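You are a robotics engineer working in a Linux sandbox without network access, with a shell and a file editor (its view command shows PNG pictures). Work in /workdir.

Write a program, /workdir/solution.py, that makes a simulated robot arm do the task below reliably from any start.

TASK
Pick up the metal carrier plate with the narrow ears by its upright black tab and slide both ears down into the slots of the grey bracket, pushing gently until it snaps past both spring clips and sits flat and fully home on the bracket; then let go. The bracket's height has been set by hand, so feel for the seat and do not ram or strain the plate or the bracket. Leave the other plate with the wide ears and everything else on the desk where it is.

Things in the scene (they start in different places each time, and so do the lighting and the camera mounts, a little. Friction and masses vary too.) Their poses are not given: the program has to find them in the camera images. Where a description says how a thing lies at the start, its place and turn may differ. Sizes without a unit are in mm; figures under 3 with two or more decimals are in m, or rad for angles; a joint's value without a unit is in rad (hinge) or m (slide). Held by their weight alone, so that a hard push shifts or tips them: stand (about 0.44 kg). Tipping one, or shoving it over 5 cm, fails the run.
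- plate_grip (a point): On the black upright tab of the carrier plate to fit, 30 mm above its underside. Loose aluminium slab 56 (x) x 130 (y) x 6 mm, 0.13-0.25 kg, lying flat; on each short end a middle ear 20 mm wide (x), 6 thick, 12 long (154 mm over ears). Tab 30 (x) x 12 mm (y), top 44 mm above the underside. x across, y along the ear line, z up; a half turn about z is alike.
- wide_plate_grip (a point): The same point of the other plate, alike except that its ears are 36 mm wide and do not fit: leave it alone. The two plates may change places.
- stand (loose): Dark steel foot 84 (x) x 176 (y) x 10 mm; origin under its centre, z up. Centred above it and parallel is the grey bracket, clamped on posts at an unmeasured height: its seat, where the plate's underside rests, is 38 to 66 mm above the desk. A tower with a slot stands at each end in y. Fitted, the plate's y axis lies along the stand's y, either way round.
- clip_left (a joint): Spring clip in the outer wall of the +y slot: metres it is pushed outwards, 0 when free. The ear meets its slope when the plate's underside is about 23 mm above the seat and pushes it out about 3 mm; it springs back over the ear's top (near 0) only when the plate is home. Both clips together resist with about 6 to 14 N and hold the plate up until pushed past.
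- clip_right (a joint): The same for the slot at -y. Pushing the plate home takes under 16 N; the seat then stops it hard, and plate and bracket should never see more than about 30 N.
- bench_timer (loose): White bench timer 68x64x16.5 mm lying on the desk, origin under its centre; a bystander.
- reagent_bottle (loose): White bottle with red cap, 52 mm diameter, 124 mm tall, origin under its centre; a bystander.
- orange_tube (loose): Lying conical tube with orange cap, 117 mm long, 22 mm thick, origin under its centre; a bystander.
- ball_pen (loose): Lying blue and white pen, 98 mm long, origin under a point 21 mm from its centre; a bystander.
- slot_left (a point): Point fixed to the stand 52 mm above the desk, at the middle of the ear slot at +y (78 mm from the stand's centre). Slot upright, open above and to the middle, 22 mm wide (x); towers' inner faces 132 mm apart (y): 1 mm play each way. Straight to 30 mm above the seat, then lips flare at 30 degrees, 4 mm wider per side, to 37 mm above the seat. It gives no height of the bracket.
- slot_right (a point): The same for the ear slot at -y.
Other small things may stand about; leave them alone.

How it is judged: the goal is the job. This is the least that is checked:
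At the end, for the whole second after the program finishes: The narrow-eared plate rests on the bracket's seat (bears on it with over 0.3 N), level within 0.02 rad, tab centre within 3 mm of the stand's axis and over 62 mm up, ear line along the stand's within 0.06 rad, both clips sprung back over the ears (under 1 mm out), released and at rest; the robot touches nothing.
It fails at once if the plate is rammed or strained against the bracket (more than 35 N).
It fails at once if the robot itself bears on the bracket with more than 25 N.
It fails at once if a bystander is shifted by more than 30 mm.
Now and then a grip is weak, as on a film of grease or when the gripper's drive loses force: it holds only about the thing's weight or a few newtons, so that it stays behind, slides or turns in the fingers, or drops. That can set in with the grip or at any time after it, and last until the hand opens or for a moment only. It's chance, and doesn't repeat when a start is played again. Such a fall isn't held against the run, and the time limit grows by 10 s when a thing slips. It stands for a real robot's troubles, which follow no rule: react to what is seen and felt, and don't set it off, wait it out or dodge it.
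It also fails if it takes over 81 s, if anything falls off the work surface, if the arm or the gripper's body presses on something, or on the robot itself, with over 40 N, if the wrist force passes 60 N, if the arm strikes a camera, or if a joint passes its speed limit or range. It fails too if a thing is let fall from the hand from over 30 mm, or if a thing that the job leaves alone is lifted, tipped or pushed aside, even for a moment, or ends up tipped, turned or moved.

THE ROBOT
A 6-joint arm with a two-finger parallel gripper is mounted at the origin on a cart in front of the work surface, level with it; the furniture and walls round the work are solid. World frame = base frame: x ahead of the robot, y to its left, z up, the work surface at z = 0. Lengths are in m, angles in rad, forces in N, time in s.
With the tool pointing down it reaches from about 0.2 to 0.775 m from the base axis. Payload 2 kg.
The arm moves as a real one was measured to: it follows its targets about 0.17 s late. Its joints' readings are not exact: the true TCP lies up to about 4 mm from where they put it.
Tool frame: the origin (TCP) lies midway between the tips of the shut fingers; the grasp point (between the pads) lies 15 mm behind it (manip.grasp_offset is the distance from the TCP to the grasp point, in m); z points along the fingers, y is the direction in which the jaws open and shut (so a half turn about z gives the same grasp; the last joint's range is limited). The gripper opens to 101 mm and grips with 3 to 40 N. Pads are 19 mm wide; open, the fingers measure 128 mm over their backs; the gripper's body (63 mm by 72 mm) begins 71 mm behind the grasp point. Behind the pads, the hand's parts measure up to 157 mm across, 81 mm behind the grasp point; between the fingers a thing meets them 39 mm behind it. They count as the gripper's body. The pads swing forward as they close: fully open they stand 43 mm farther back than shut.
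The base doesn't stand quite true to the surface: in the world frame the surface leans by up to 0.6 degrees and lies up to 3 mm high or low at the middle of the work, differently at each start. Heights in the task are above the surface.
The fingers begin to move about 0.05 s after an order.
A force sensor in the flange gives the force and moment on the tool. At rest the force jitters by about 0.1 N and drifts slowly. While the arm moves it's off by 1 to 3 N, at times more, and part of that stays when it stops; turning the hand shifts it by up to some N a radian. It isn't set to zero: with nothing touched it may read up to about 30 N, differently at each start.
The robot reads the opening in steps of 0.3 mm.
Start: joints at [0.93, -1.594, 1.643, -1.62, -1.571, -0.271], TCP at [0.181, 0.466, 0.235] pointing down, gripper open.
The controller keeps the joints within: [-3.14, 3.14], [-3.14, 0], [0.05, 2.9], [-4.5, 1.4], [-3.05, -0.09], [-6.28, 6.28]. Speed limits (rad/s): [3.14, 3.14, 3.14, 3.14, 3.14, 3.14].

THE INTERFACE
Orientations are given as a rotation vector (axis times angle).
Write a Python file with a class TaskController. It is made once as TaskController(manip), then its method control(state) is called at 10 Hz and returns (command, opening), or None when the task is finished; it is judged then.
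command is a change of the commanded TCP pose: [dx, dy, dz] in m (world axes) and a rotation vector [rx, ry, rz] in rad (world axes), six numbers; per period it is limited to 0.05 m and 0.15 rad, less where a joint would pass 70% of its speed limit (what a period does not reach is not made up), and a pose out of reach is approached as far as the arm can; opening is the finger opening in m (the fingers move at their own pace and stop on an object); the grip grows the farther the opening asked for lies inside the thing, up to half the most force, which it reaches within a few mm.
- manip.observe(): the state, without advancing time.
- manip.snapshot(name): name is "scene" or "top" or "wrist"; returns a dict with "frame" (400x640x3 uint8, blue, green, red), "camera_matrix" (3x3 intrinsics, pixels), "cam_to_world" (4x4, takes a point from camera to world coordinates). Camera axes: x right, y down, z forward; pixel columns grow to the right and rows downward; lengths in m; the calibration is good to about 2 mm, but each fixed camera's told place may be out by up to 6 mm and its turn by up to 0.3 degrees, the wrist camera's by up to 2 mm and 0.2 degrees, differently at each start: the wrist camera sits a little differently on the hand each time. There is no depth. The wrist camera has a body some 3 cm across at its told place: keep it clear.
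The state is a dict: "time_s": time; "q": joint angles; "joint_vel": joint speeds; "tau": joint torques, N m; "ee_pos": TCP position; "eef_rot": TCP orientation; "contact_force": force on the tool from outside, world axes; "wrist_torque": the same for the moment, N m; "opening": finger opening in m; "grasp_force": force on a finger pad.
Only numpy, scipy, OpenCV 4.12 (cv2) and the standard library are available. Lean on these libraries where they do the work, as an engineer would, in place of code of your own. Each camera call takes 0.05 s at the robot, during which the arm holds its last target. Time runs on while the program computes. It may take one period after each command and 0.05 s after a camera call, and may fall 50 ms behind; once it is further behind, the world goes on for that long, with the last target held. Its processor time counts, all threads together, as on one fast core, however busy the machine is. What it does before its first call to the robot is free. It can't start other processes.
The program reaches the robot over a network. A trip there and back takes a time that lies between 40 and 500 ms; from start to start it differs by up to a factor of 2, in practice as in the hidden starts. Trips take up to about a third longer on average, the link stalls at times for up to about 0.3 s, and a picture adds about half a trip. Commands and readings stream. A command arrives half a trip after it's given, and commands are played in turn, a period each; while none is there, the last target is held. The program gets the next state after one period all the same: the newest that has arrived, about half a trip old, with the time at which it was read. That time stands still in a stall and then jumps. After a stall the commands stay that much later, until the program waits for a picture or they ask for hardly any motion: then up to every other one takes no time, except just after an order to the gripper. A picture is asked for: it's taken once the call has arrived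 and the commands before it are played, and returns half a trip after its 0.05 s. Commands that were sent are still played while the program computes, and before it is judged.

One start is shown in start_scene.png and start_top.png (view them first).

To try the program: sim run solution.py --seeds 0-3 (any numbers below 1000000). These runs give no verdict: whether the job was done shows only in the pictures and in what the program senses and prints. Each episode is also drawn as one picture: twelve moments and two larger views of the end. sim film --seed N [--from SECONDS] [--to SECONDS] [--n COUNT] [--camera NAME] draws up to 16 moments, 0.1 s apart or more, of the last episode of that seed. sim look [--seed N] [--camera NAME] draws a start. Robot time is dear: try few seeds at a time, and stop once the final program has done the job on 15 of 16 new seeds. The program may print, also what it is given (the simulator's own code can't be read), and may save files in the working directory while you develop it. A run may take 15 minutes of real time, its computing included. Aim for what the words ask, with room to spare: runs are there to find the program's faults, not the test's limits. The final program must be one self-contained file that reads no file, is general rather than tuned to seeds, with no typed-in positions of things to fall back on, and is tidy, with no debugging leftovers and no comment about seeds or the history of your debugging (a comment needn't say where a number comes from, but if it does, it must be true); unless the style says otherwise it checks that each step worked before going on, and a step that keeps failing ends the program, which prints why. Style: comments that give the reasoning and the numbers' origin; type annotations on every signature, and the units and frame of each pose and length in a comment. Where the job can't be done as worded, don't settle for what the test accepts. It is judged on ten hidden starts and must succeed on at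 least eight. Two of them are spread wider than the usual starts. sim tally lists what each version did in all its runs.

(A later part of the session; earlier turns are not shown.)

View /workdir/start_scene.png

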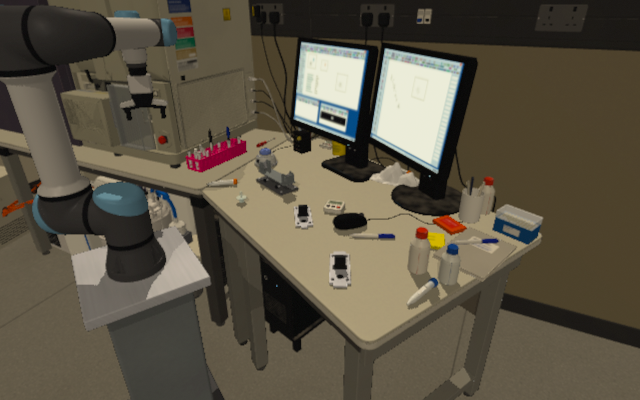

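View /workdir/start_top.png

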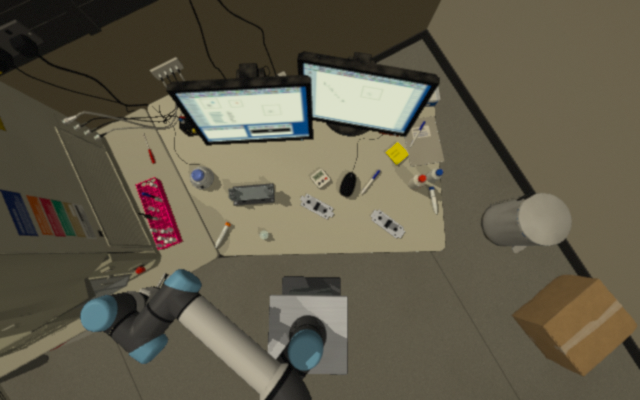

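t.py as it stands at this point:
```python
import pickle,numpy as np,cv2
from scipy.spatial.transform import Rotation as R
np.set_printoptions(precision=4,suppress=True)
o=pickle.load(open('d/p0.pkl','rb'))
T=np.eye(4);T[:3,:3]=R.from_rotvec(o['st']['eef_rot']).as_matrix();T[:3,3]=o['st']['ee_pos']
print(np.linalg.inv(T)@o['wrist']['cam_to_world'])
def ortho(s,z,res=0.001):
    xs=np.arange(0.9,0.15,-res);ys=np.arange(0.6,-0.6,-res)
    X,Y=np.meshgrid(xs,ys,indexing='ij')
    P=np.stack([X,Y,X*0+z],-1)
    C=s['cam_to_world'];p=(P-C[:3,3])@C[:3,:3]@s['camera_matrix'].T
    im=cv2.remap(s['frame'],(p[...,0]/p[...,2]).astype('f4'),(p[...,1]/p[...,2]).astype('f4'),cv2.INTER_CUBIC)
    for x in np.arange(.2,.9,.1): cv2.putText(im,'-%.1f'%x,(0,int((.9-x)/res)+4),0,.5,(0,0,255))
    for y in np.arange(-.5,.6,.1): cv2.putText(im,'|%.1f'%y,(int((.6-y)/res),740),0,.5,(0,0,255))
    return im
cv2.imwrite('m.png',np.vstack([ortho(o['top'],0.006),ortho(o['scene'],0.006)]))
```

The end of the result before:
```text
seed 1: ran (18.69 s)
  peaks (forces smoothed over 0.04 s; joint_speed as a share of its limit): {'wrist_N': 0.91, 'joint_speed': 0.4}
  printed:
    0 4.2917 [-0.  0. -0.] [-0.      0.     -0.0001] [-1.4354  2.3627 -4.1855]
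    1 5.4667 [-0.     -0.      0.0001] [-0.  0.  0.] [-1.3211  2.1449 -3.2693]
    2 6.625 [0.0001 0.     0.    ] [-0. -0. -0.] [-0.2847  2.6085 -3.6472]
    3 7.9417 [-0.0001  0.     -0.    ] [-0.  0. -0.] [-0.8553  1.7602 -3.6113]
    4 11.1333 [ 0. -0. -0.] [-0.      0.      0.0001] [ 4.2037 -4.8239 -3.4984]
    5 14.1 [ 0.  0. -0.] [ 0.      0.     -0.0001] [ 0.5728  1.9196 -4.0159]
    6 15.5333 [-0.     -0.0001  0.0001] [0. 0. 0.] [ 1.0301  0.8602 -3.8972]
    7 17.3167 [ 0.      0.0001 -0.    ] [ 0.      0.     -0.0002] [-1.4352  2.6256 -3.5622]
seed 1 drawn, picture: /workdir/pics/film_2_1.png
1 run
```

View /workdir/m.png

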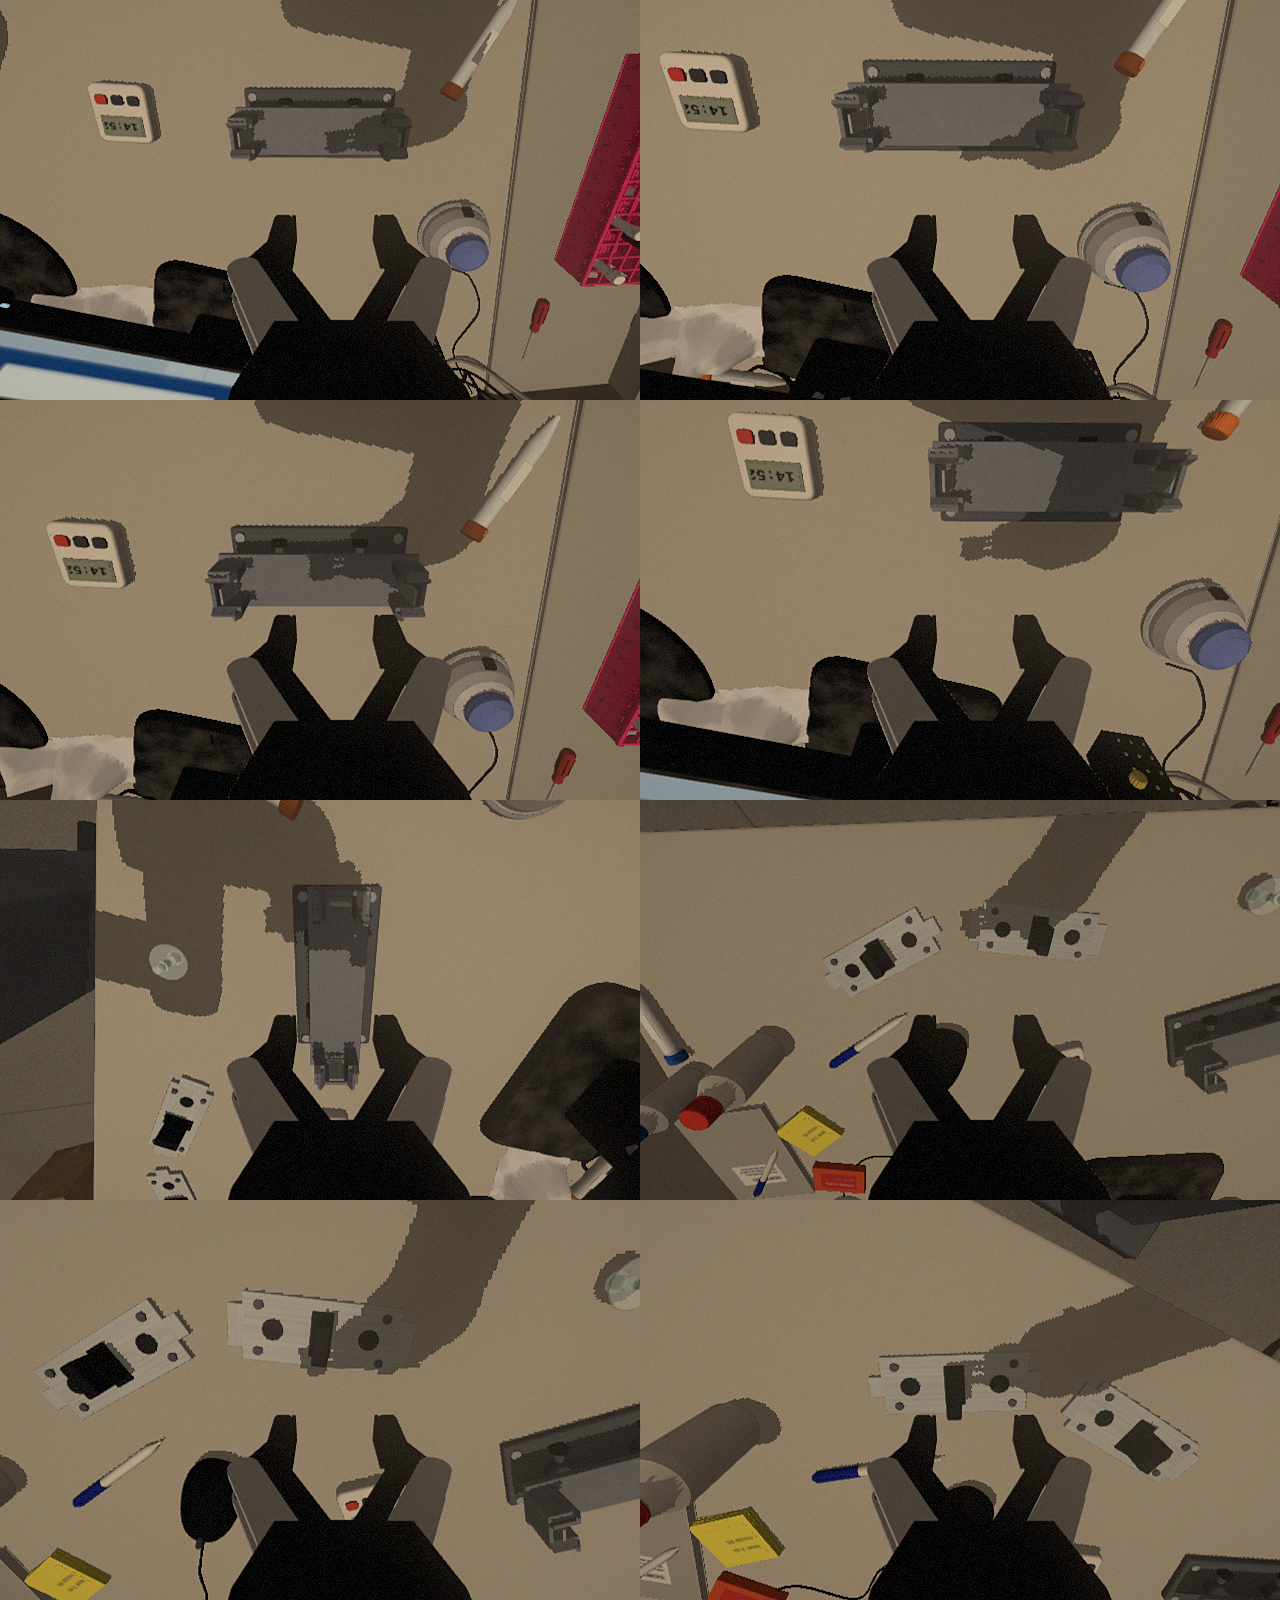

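```bash
cd /workdir; python3 -c "
import cv2,numpy as np,pickle
sh,_=pickle.load(open('d/p1.pkl','rb'))
def z(i,x,y,w=300,h=130,k=5): 
    a=sh[i]['frame'][y:y+h,x:x+w]
    return cv2.resize(np.clip(a*1.7,0,255).astype('u1'),None,fx=k,fy=k,interpolation=cv2.INTER_CUBIC)
cv2.imwrite('m.png',np.vstack([z(1,170,45),z(2,170,110),z(3,275,10)]))
cv2.imwrite('m2.png',np.vstack([z(6,160,70),z(7,200,130),z(5,500,200,140,130)[:, :700].repeat(1,1)[:, :700].copy() if 0 else np.hstack([z(6,490,200,150,130),z(4,260,170,150,130)])]))
"
```

View /workdir/m.png

View /workdir/m2.png

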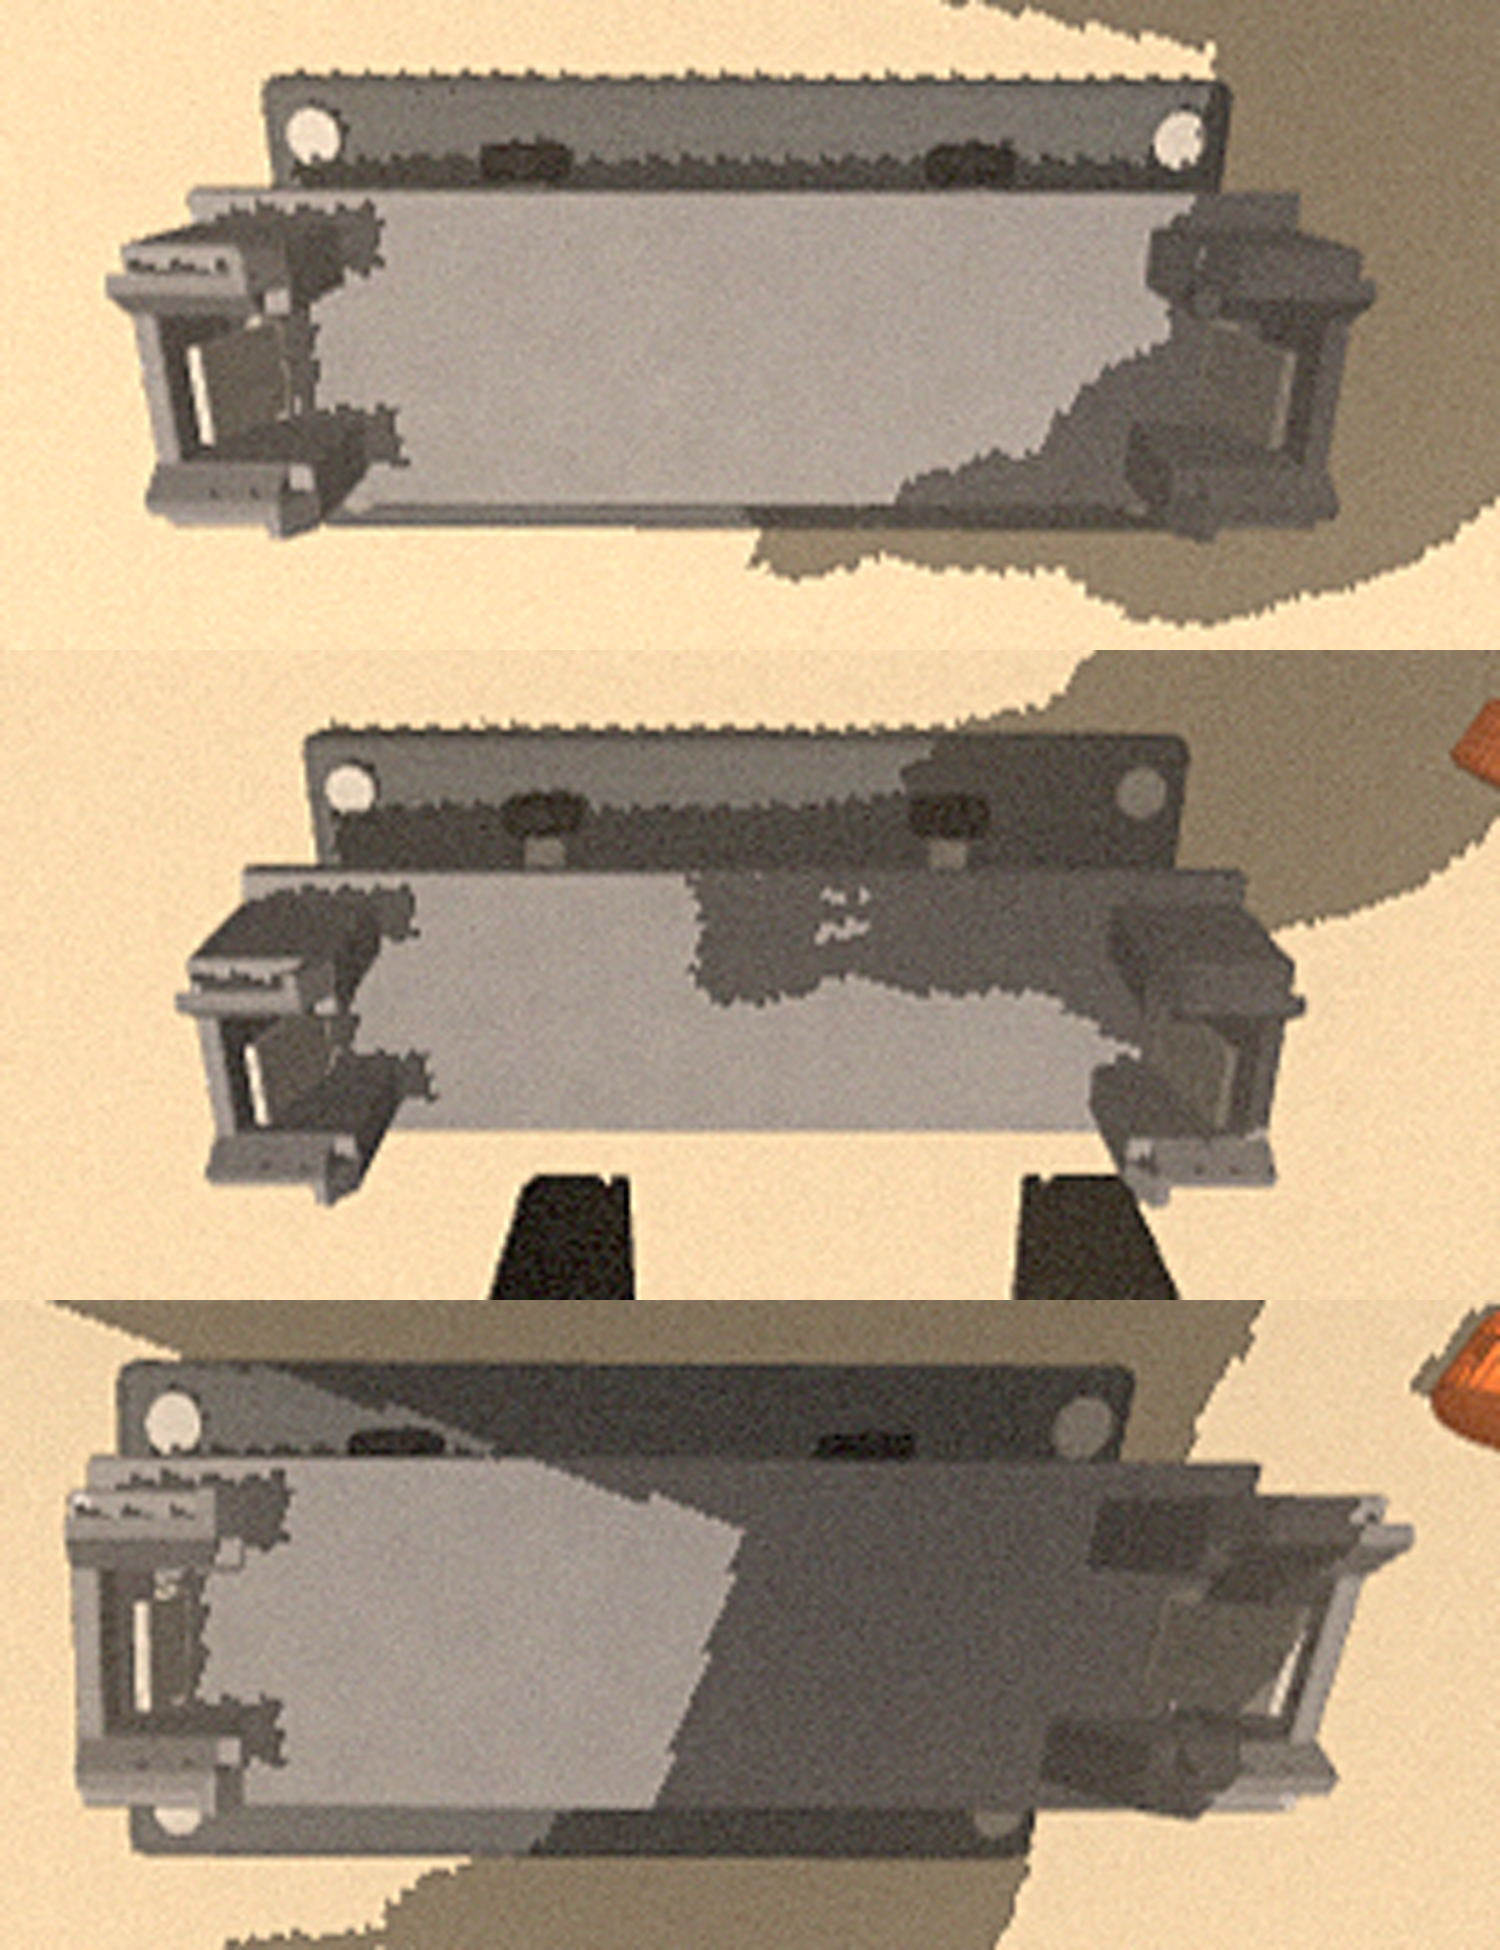

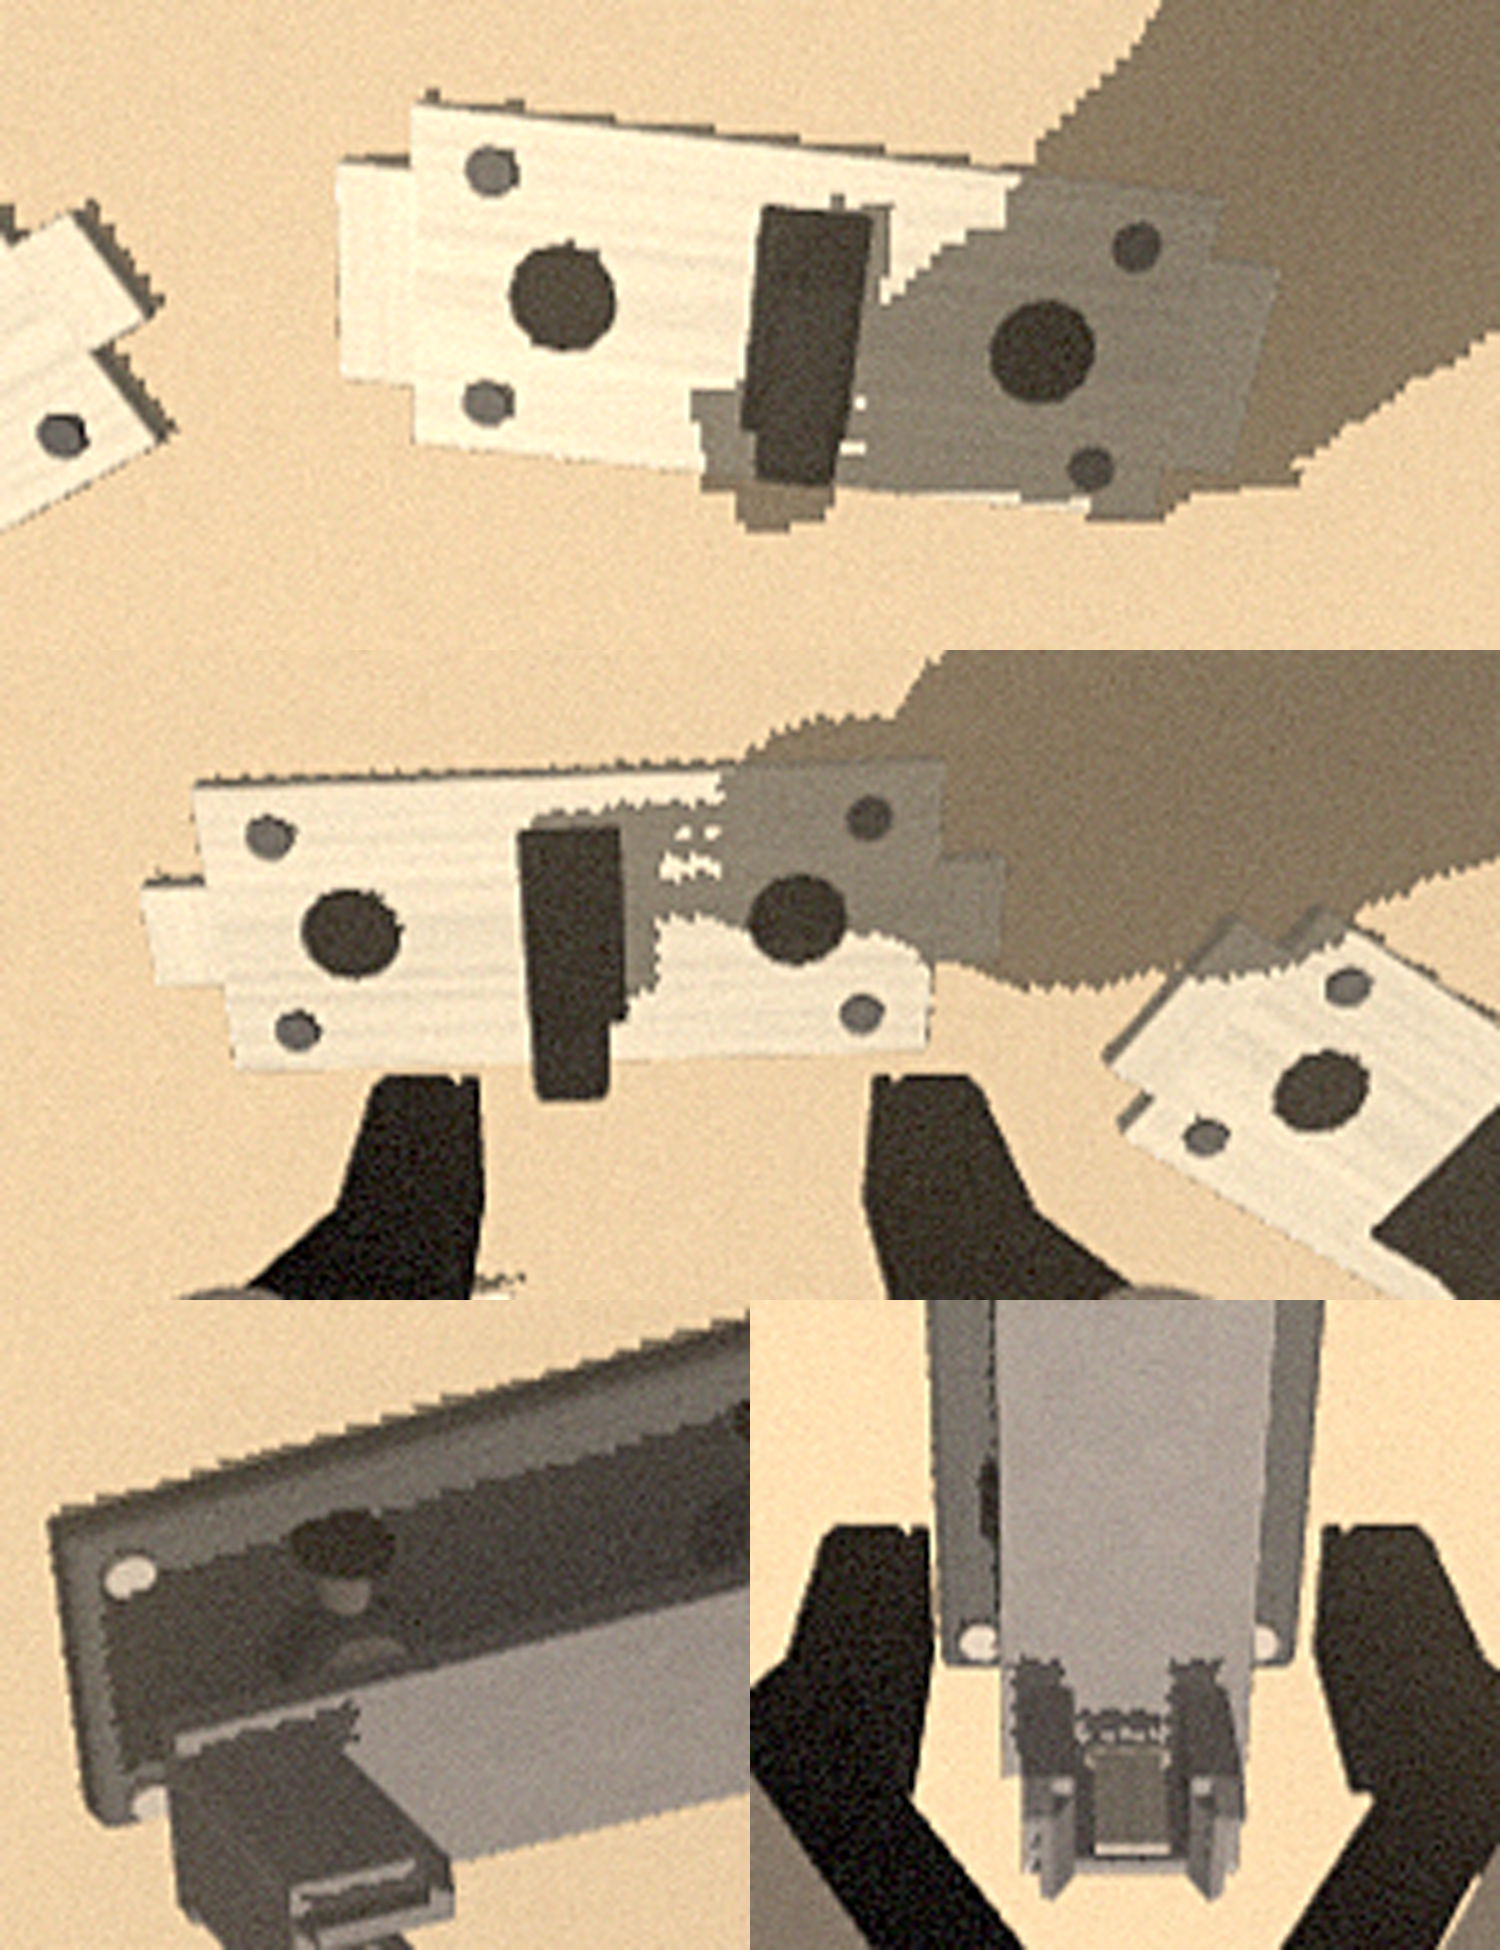

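```bash
cd /workdir; cat > u.py <<'E'
import pickle,numpy as np,cv2
from scipy.spatial.transform import Rotation as R
np.set_printoptions(precision=4,suppress=True,linewidth=160)
def proj(s,P):
    C=s['cam_to_world'];p=(P-C[:3,3])@C[:3,:3]@s['camera_matrix'].T
    return p[...,:2]/p[...,2:]
def back(s,uv,z):
    C=s['cam_to_world'];d=C[:3,:3]@np.linalg.inv(s['camera_matrix'])@np.r_[uv,1]
    return C[:3,3]+d*(z-C[2,3])/d[2]
def rect(s,c,yaw,z,hx=.055,hy=.11,res=.00015,img=None,grid=True):
    X,Y=np.meshgrid(np.arange(-hx,hx,res),np.arange(-hy,hy,res),indexing='ij')
    P=np.stack([c[0]+X*np.cos(yaw)-Y*np.sin(yaw),c[1]+X*np.sin(yaw)+Y*np.cos(yaw),X*0+z],-1)
    p=proj(s,P).astype('f4')
    im=cv2.remap(s['frame'] if img is None else img,p[...,0],p[...,1],cv2.INTER_CUBIC)
    if grid:
      im=np.clip(im*1.7,0,255).astype('u1')
      for x in np.arange(-.05,.051,.01):
        for y in np.arange(-.1,.101,.01): cv2.circle(im,(int((y+hy)/res),int((x+hx)/res)),4 if min(abs(x),abs(y))<1e-5 else 2,(0,0,255),-1)
    return im
def tri(obs):
    A=np.zeros((3,3));b=np.zeros(3)
    for s,uv in obs:
        C=s['cam_to_world'];d=C[:3,:3]@np.linalg.inv(s['camera_matrix'])@np.r_[uv,1];d/=np.linalg.norm(d)
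        M=np.eye(3)-np.outer(d,d);A+=M;b+=M@C[:3,3]
    P=np.linalg.solve(A,b); return P,np.array([proj(s,P)-uv for s,uv in obs]).ravel()
E
cat > t.py <<'E'
from u import *
sh,_=pickle.load(open('d/p1.pkl','rb'))
off={1:(170,45,0),2:(170,110,650),3:(275,10,1300)}
def o(i,x,y): a=off[i]; return sh[i],np.array([a[0]+(x+.5)/5-.5,a[1]+(y-a[2]+.5)/5-.5])
print('screwL',tri([o(1,313,134),o(2,350,788),o(3,173,1421)]))
print('screwR',tri([o(1,1181,139),o(2,1140,792),o(3,1083,1425)]))
print('seatL',tri([o(1,187,189),o(2,243,871),o(3,88,1458)]))
print('seatR',tri([o(1,1299,195),o(2,1245,876),o(3,1260,1465)]))
print('lipL',tri([o(1,106,280),o(2,176,997),o(3,68,1545)]))
print('lipR',tri([o(1,1377,285),o(2,1306,1000),o(3,1414,1530)]))
def pl(i,x,y):
    a={6:(160,70,0),7:(200,130,650)}[i]; return back(sh[i],[a[0]+(x+.5)/5-.5,a[1]+(y-a[2]+.5)/5-.5],.006)
for i,pts in ((6,[(562,297),(1042,351),(490,170),(488,402),(1136,247),(1090,467),(412,104),(414,440),(1222,200)]),(7,[(351,933),(797,919),(269,837),(297,1030),(869,818),(861,1013),(194,786),(238,1068),(945,764)])):
    P=np.array([pl(i,*p) for p in pts]);c=P[:2].mean(0);e=(P[1]-P[0]);e/=np.linalg.norm(e)
    print(c,e);print(((P-c)@np.array([e,np.cross([0,0,1],e)]).T*1000).T)
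E
python3 t.py
```

```text
screwL (array([0.5562, 0.1506, 0.0163]), array([-0.238 ,  0.1718,  0.4297,  0.0721, -0.2122, -0.3129]))
screwR (array([0.5021, 0.2967, 0.0164]), array([-0.5534,  0.0885,  0.5315,  0.0396, -0.0257, -0.1136]))
seatL (array([0.5667, 0.142 , 0.0491]), array([ 0.1434,  0.2561,  0.2232,  0.1357, -0.3514, -0.486 ]))
seatR (array([0.5044, 0.3104, 0.0489]), array([-0.2726,  0.3232,  0.4042,  0.0929, -0.1687, -0.43  ]))
lipL (array([0.5767, 0.1451, 0.0838]), array([ 0.746 ,  1.667 ,  0.9708,  0.4649, -1.5978, -2.6082]))
lipR (array([0.5127, 0.314 , 0.0856]), array([-0.5309,  0.3056,  0.6271,  0.1364, -0.1818, -0.4334]))
[ 0.4399 -0.0441  0.006 ] [0.113  0.9936 0.    ]
[[-40.8306  40.8306 -53.1835 -52.8683  53.1958  52.9268 -65.6671 -65.6267  65.6044]
 [ -0.      -0.      19.2492 -19.624   18.9627 -19.5372  27.9946 -27.964   27.9664]]
[ 0.4678 -0.2252  0.006 ] [-0.4643  0.8857  0.    ]
[[-40.7401  40.7401 -53.2    -53.1618  53.1003  53.0831 -65.0132 -65.4719  65.9087]
 [ -0.      -0.      18.9915 -19.5223  18.9166 -19.5616  28.8174 -27.2655  28.337 ]]
```

```bash
cd /workdir; cat > t.py <<'E'
from u import *
sh,_=pickle.load(open('d/p1.pkl','rb'))
A=np.array([0.5667, 0.142]);B=np.array([0.5044, 0.3104]);e=(B-A)/np.linalg.norm(B-A);yaw=np.arctan2(e[1],e[0])-np.pi/2
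ex=np.array([np.cos(yaw),np.sin(yaw)]);c=(A+B)/2+ex*.032;print(c,yaw)
cv2.imwrite('m.png',np.vstack([rect(sh[3],c,yaw,.0125),rect(sh[1],c,yaw,.049),rect(sh[2],c,yaw,.049)]))
cv2.imwrite('m2.png',np.vstack([rect(sh[6],[.4399,-.0441],-.113,.008,hx=.04),rect(sh[7],[.4678,-.2252],.483,.008,hx=.04),rect(sh[5],[.4678,-.2252],.483,.008,hx=.04)]))
E
python3 t.py; for s in $(seq 10 33); do p=$(sim look --seed $s --camera top | cut -d' ' -f2); mv $p d/top_$s.png; done; sim tally
```

View /workdir/m.png

View /workdir/m2.png

```text
[0.5656 0.2373] 0.3543381329745259
version 1, probe0.py: 1 runs, on seeds 1; peak wrist force 0 N, highest fall 0 mm, largest shift of a thing to be left alone 0 mm
version 2, probe1.py: 1 runs, on seeds 1; peak wrist force 1 N, highest fall 0 mm, largest shift of a thing to be left alone 0 mm
The program as it stands hasn't run.
```

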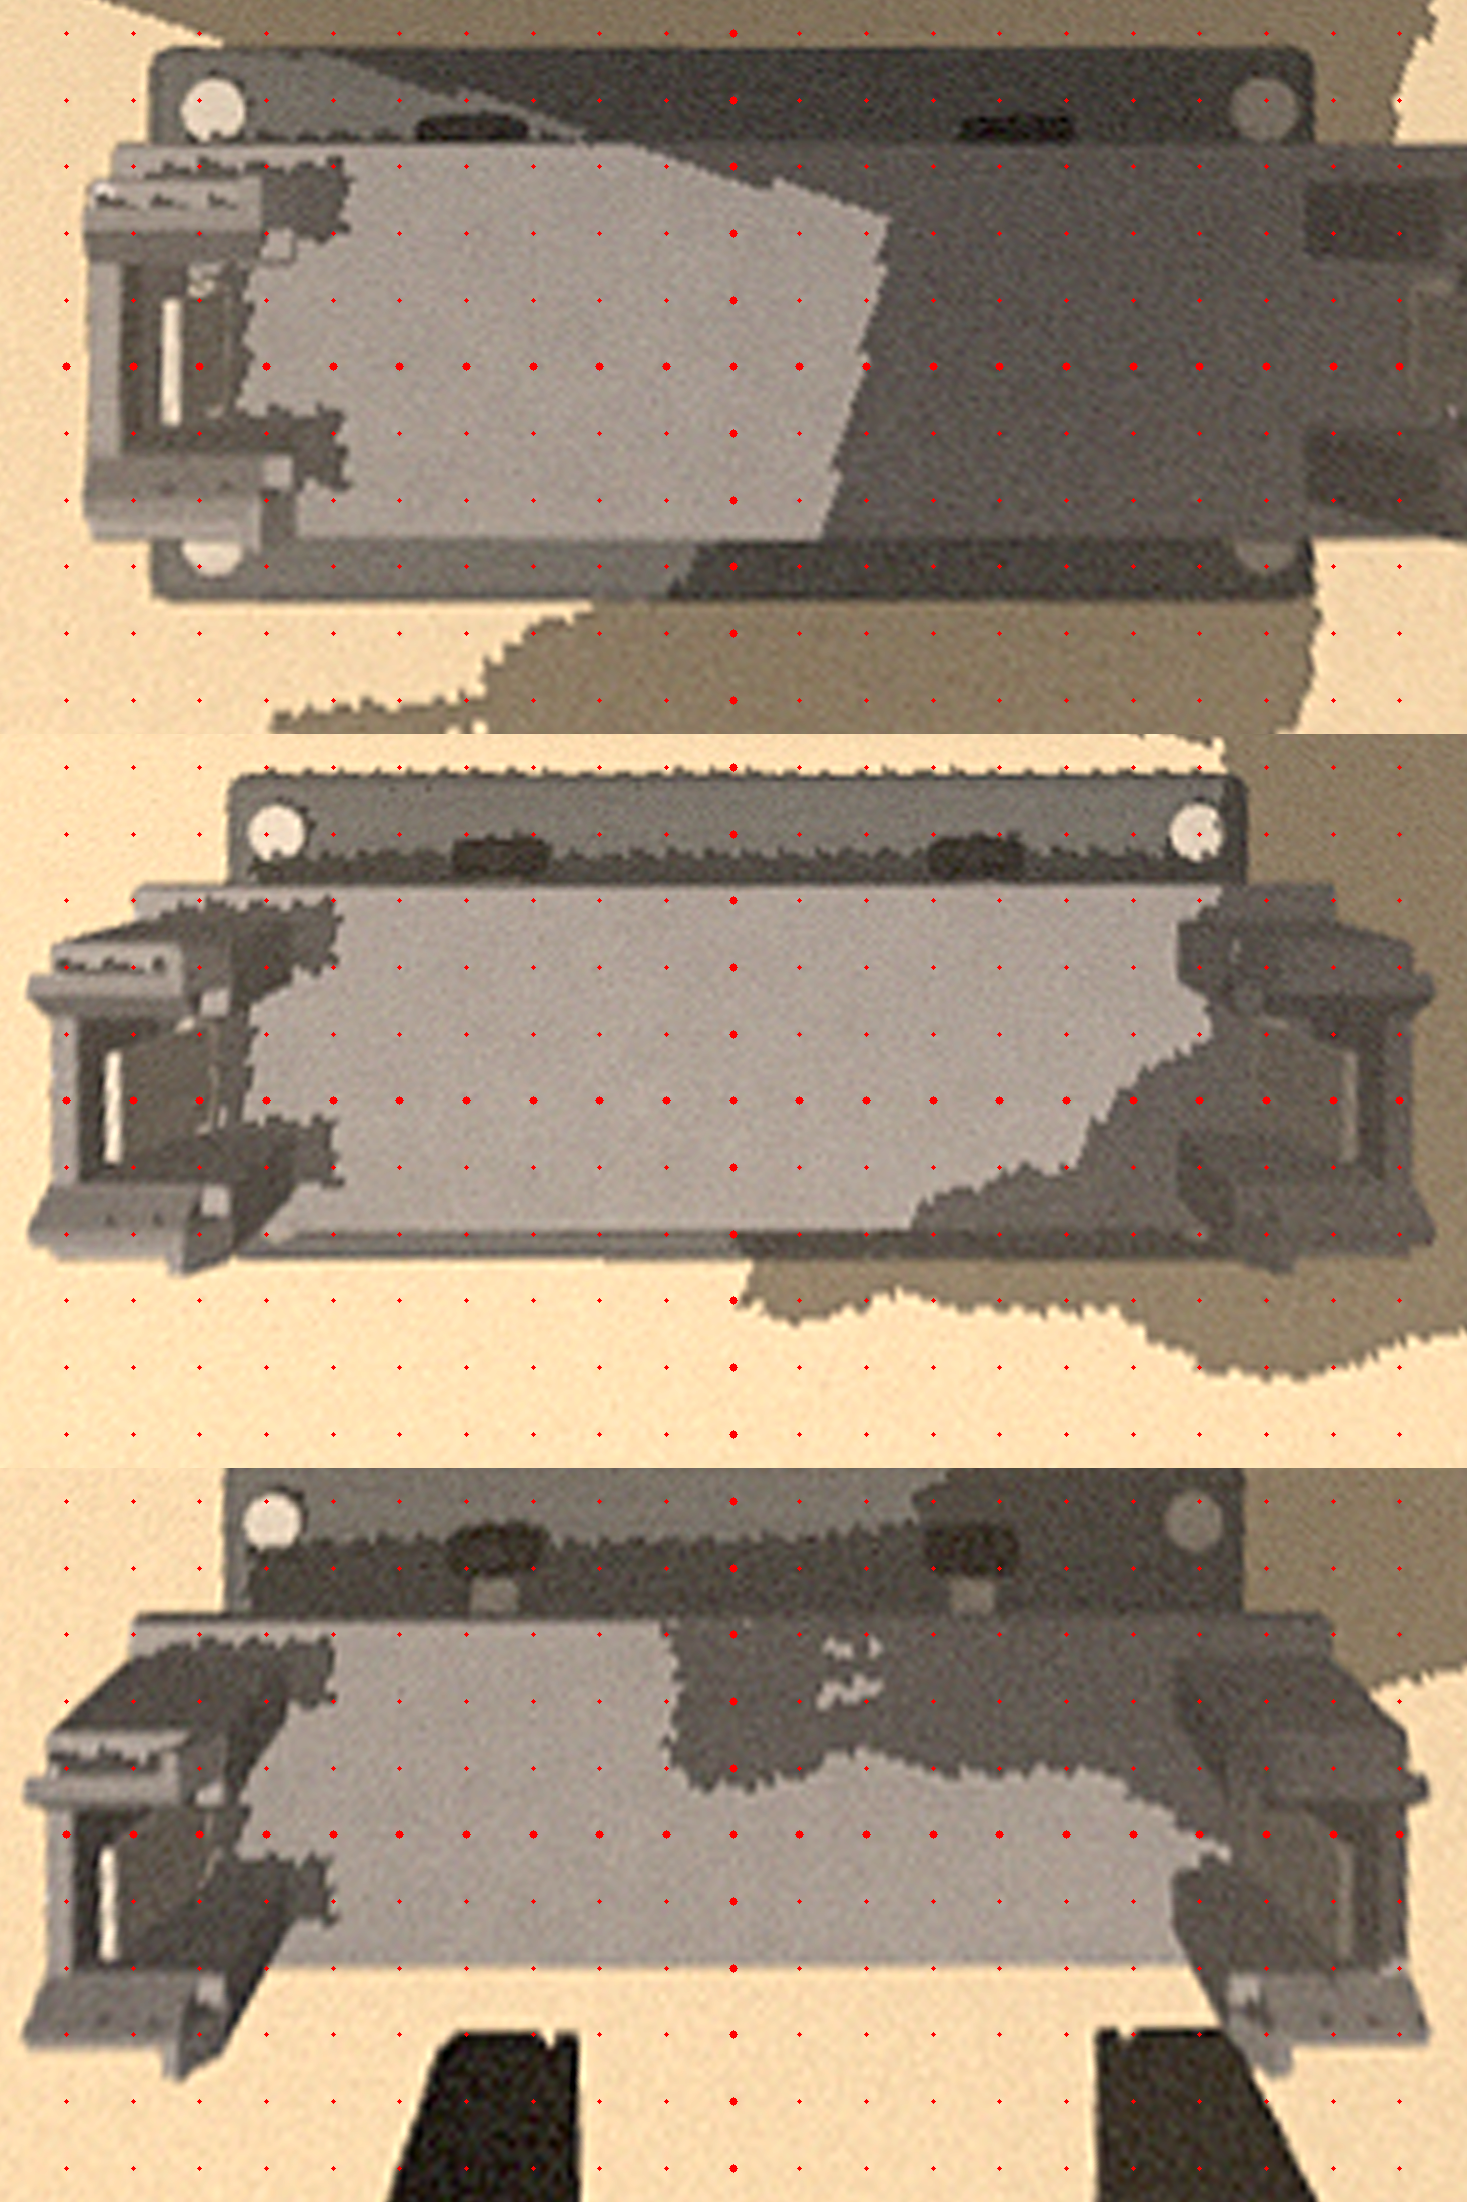

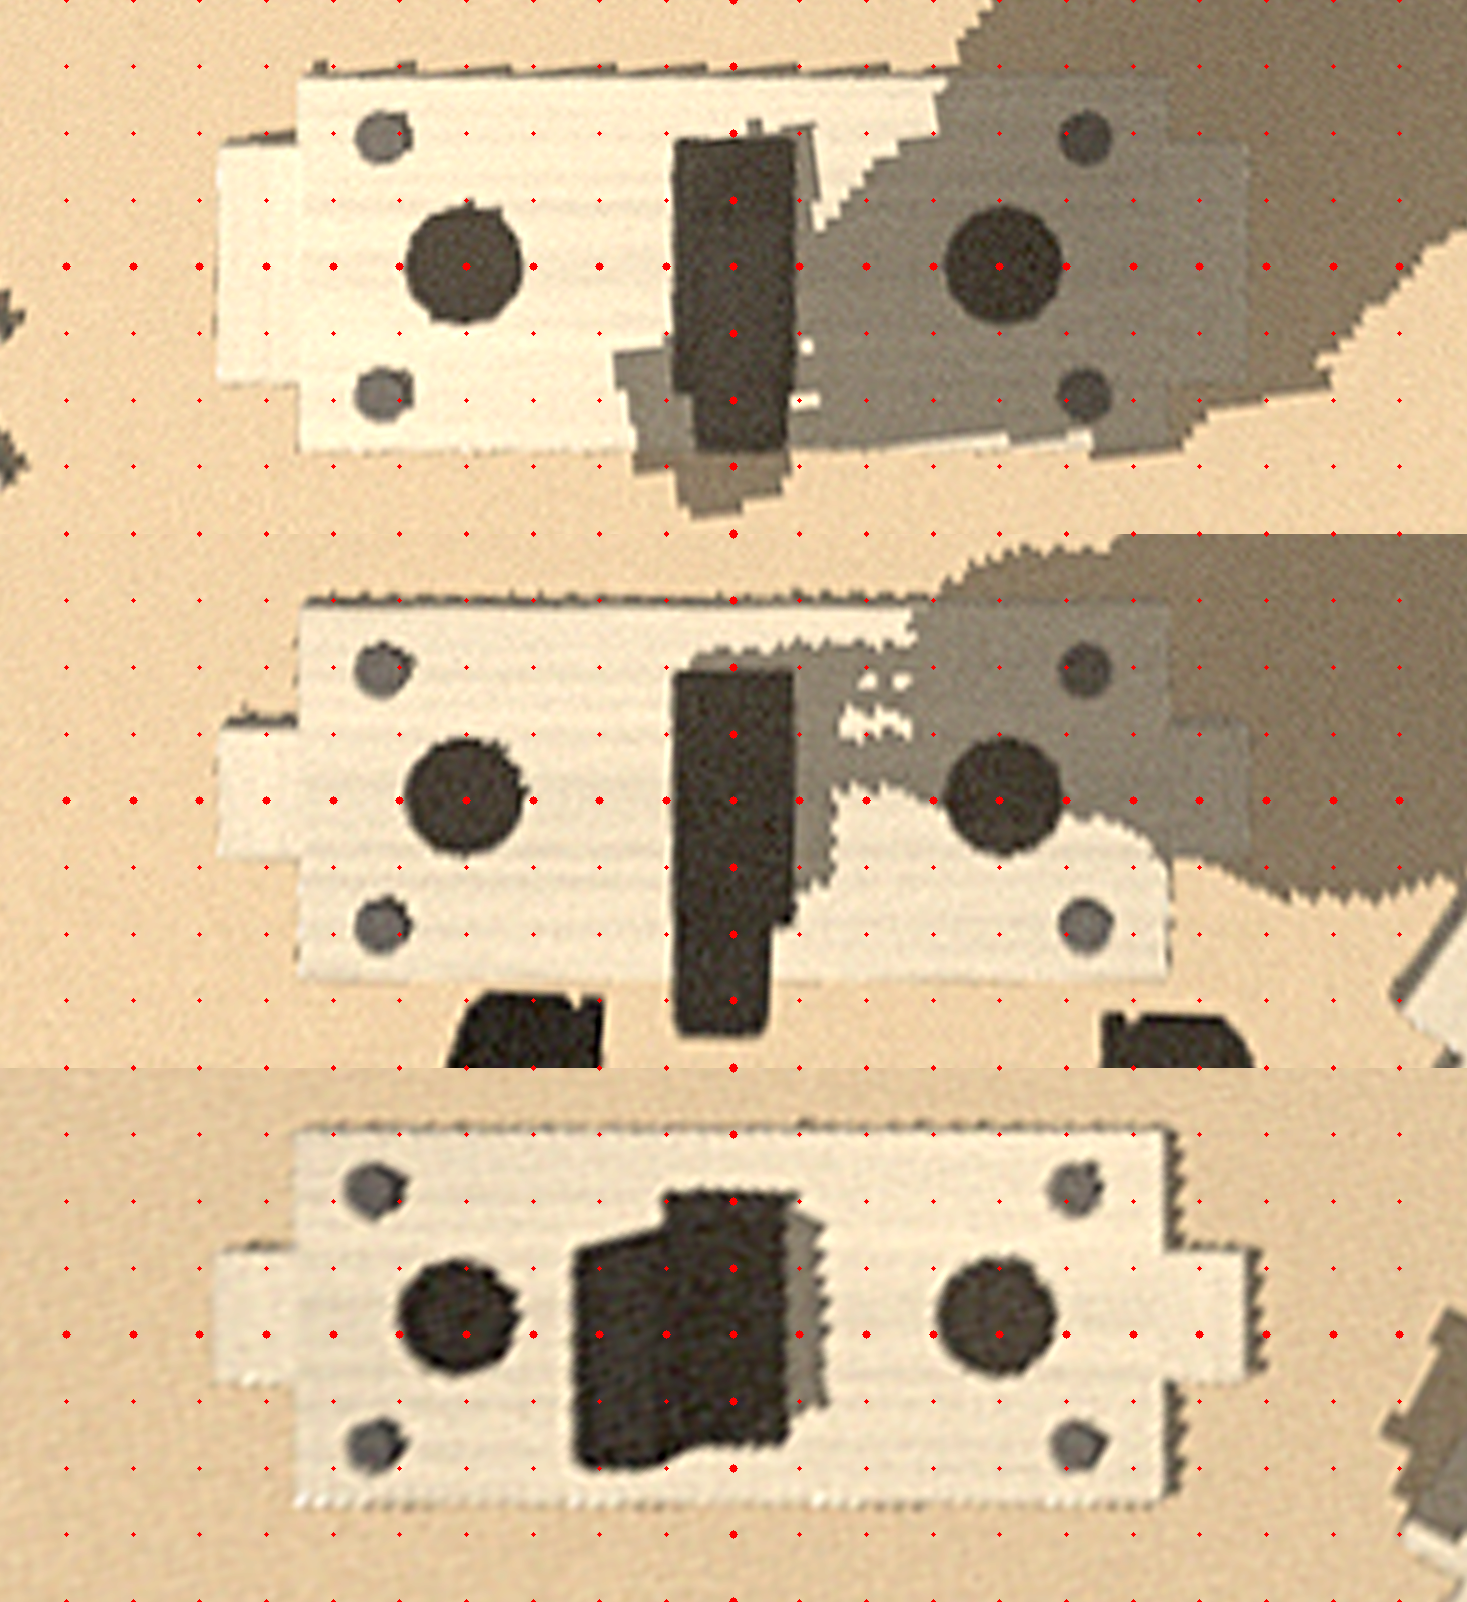

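```bash
cd /workdir; python3 -c "
import cv2,numpy as np
c=[cv2.resize(cv2.imread(f'd/top_{i}.png')[110:280,160:460],None,fx=1.6,fy=1.6,interpolation=cv2.INTER_CUBIC) for i in range(10,34)]
cv2.imwrite('m.png',np.vstack([np.hstack(c[i:i+4]) for i in range(0,24,4)]))
"
```

View /workdir/m.png

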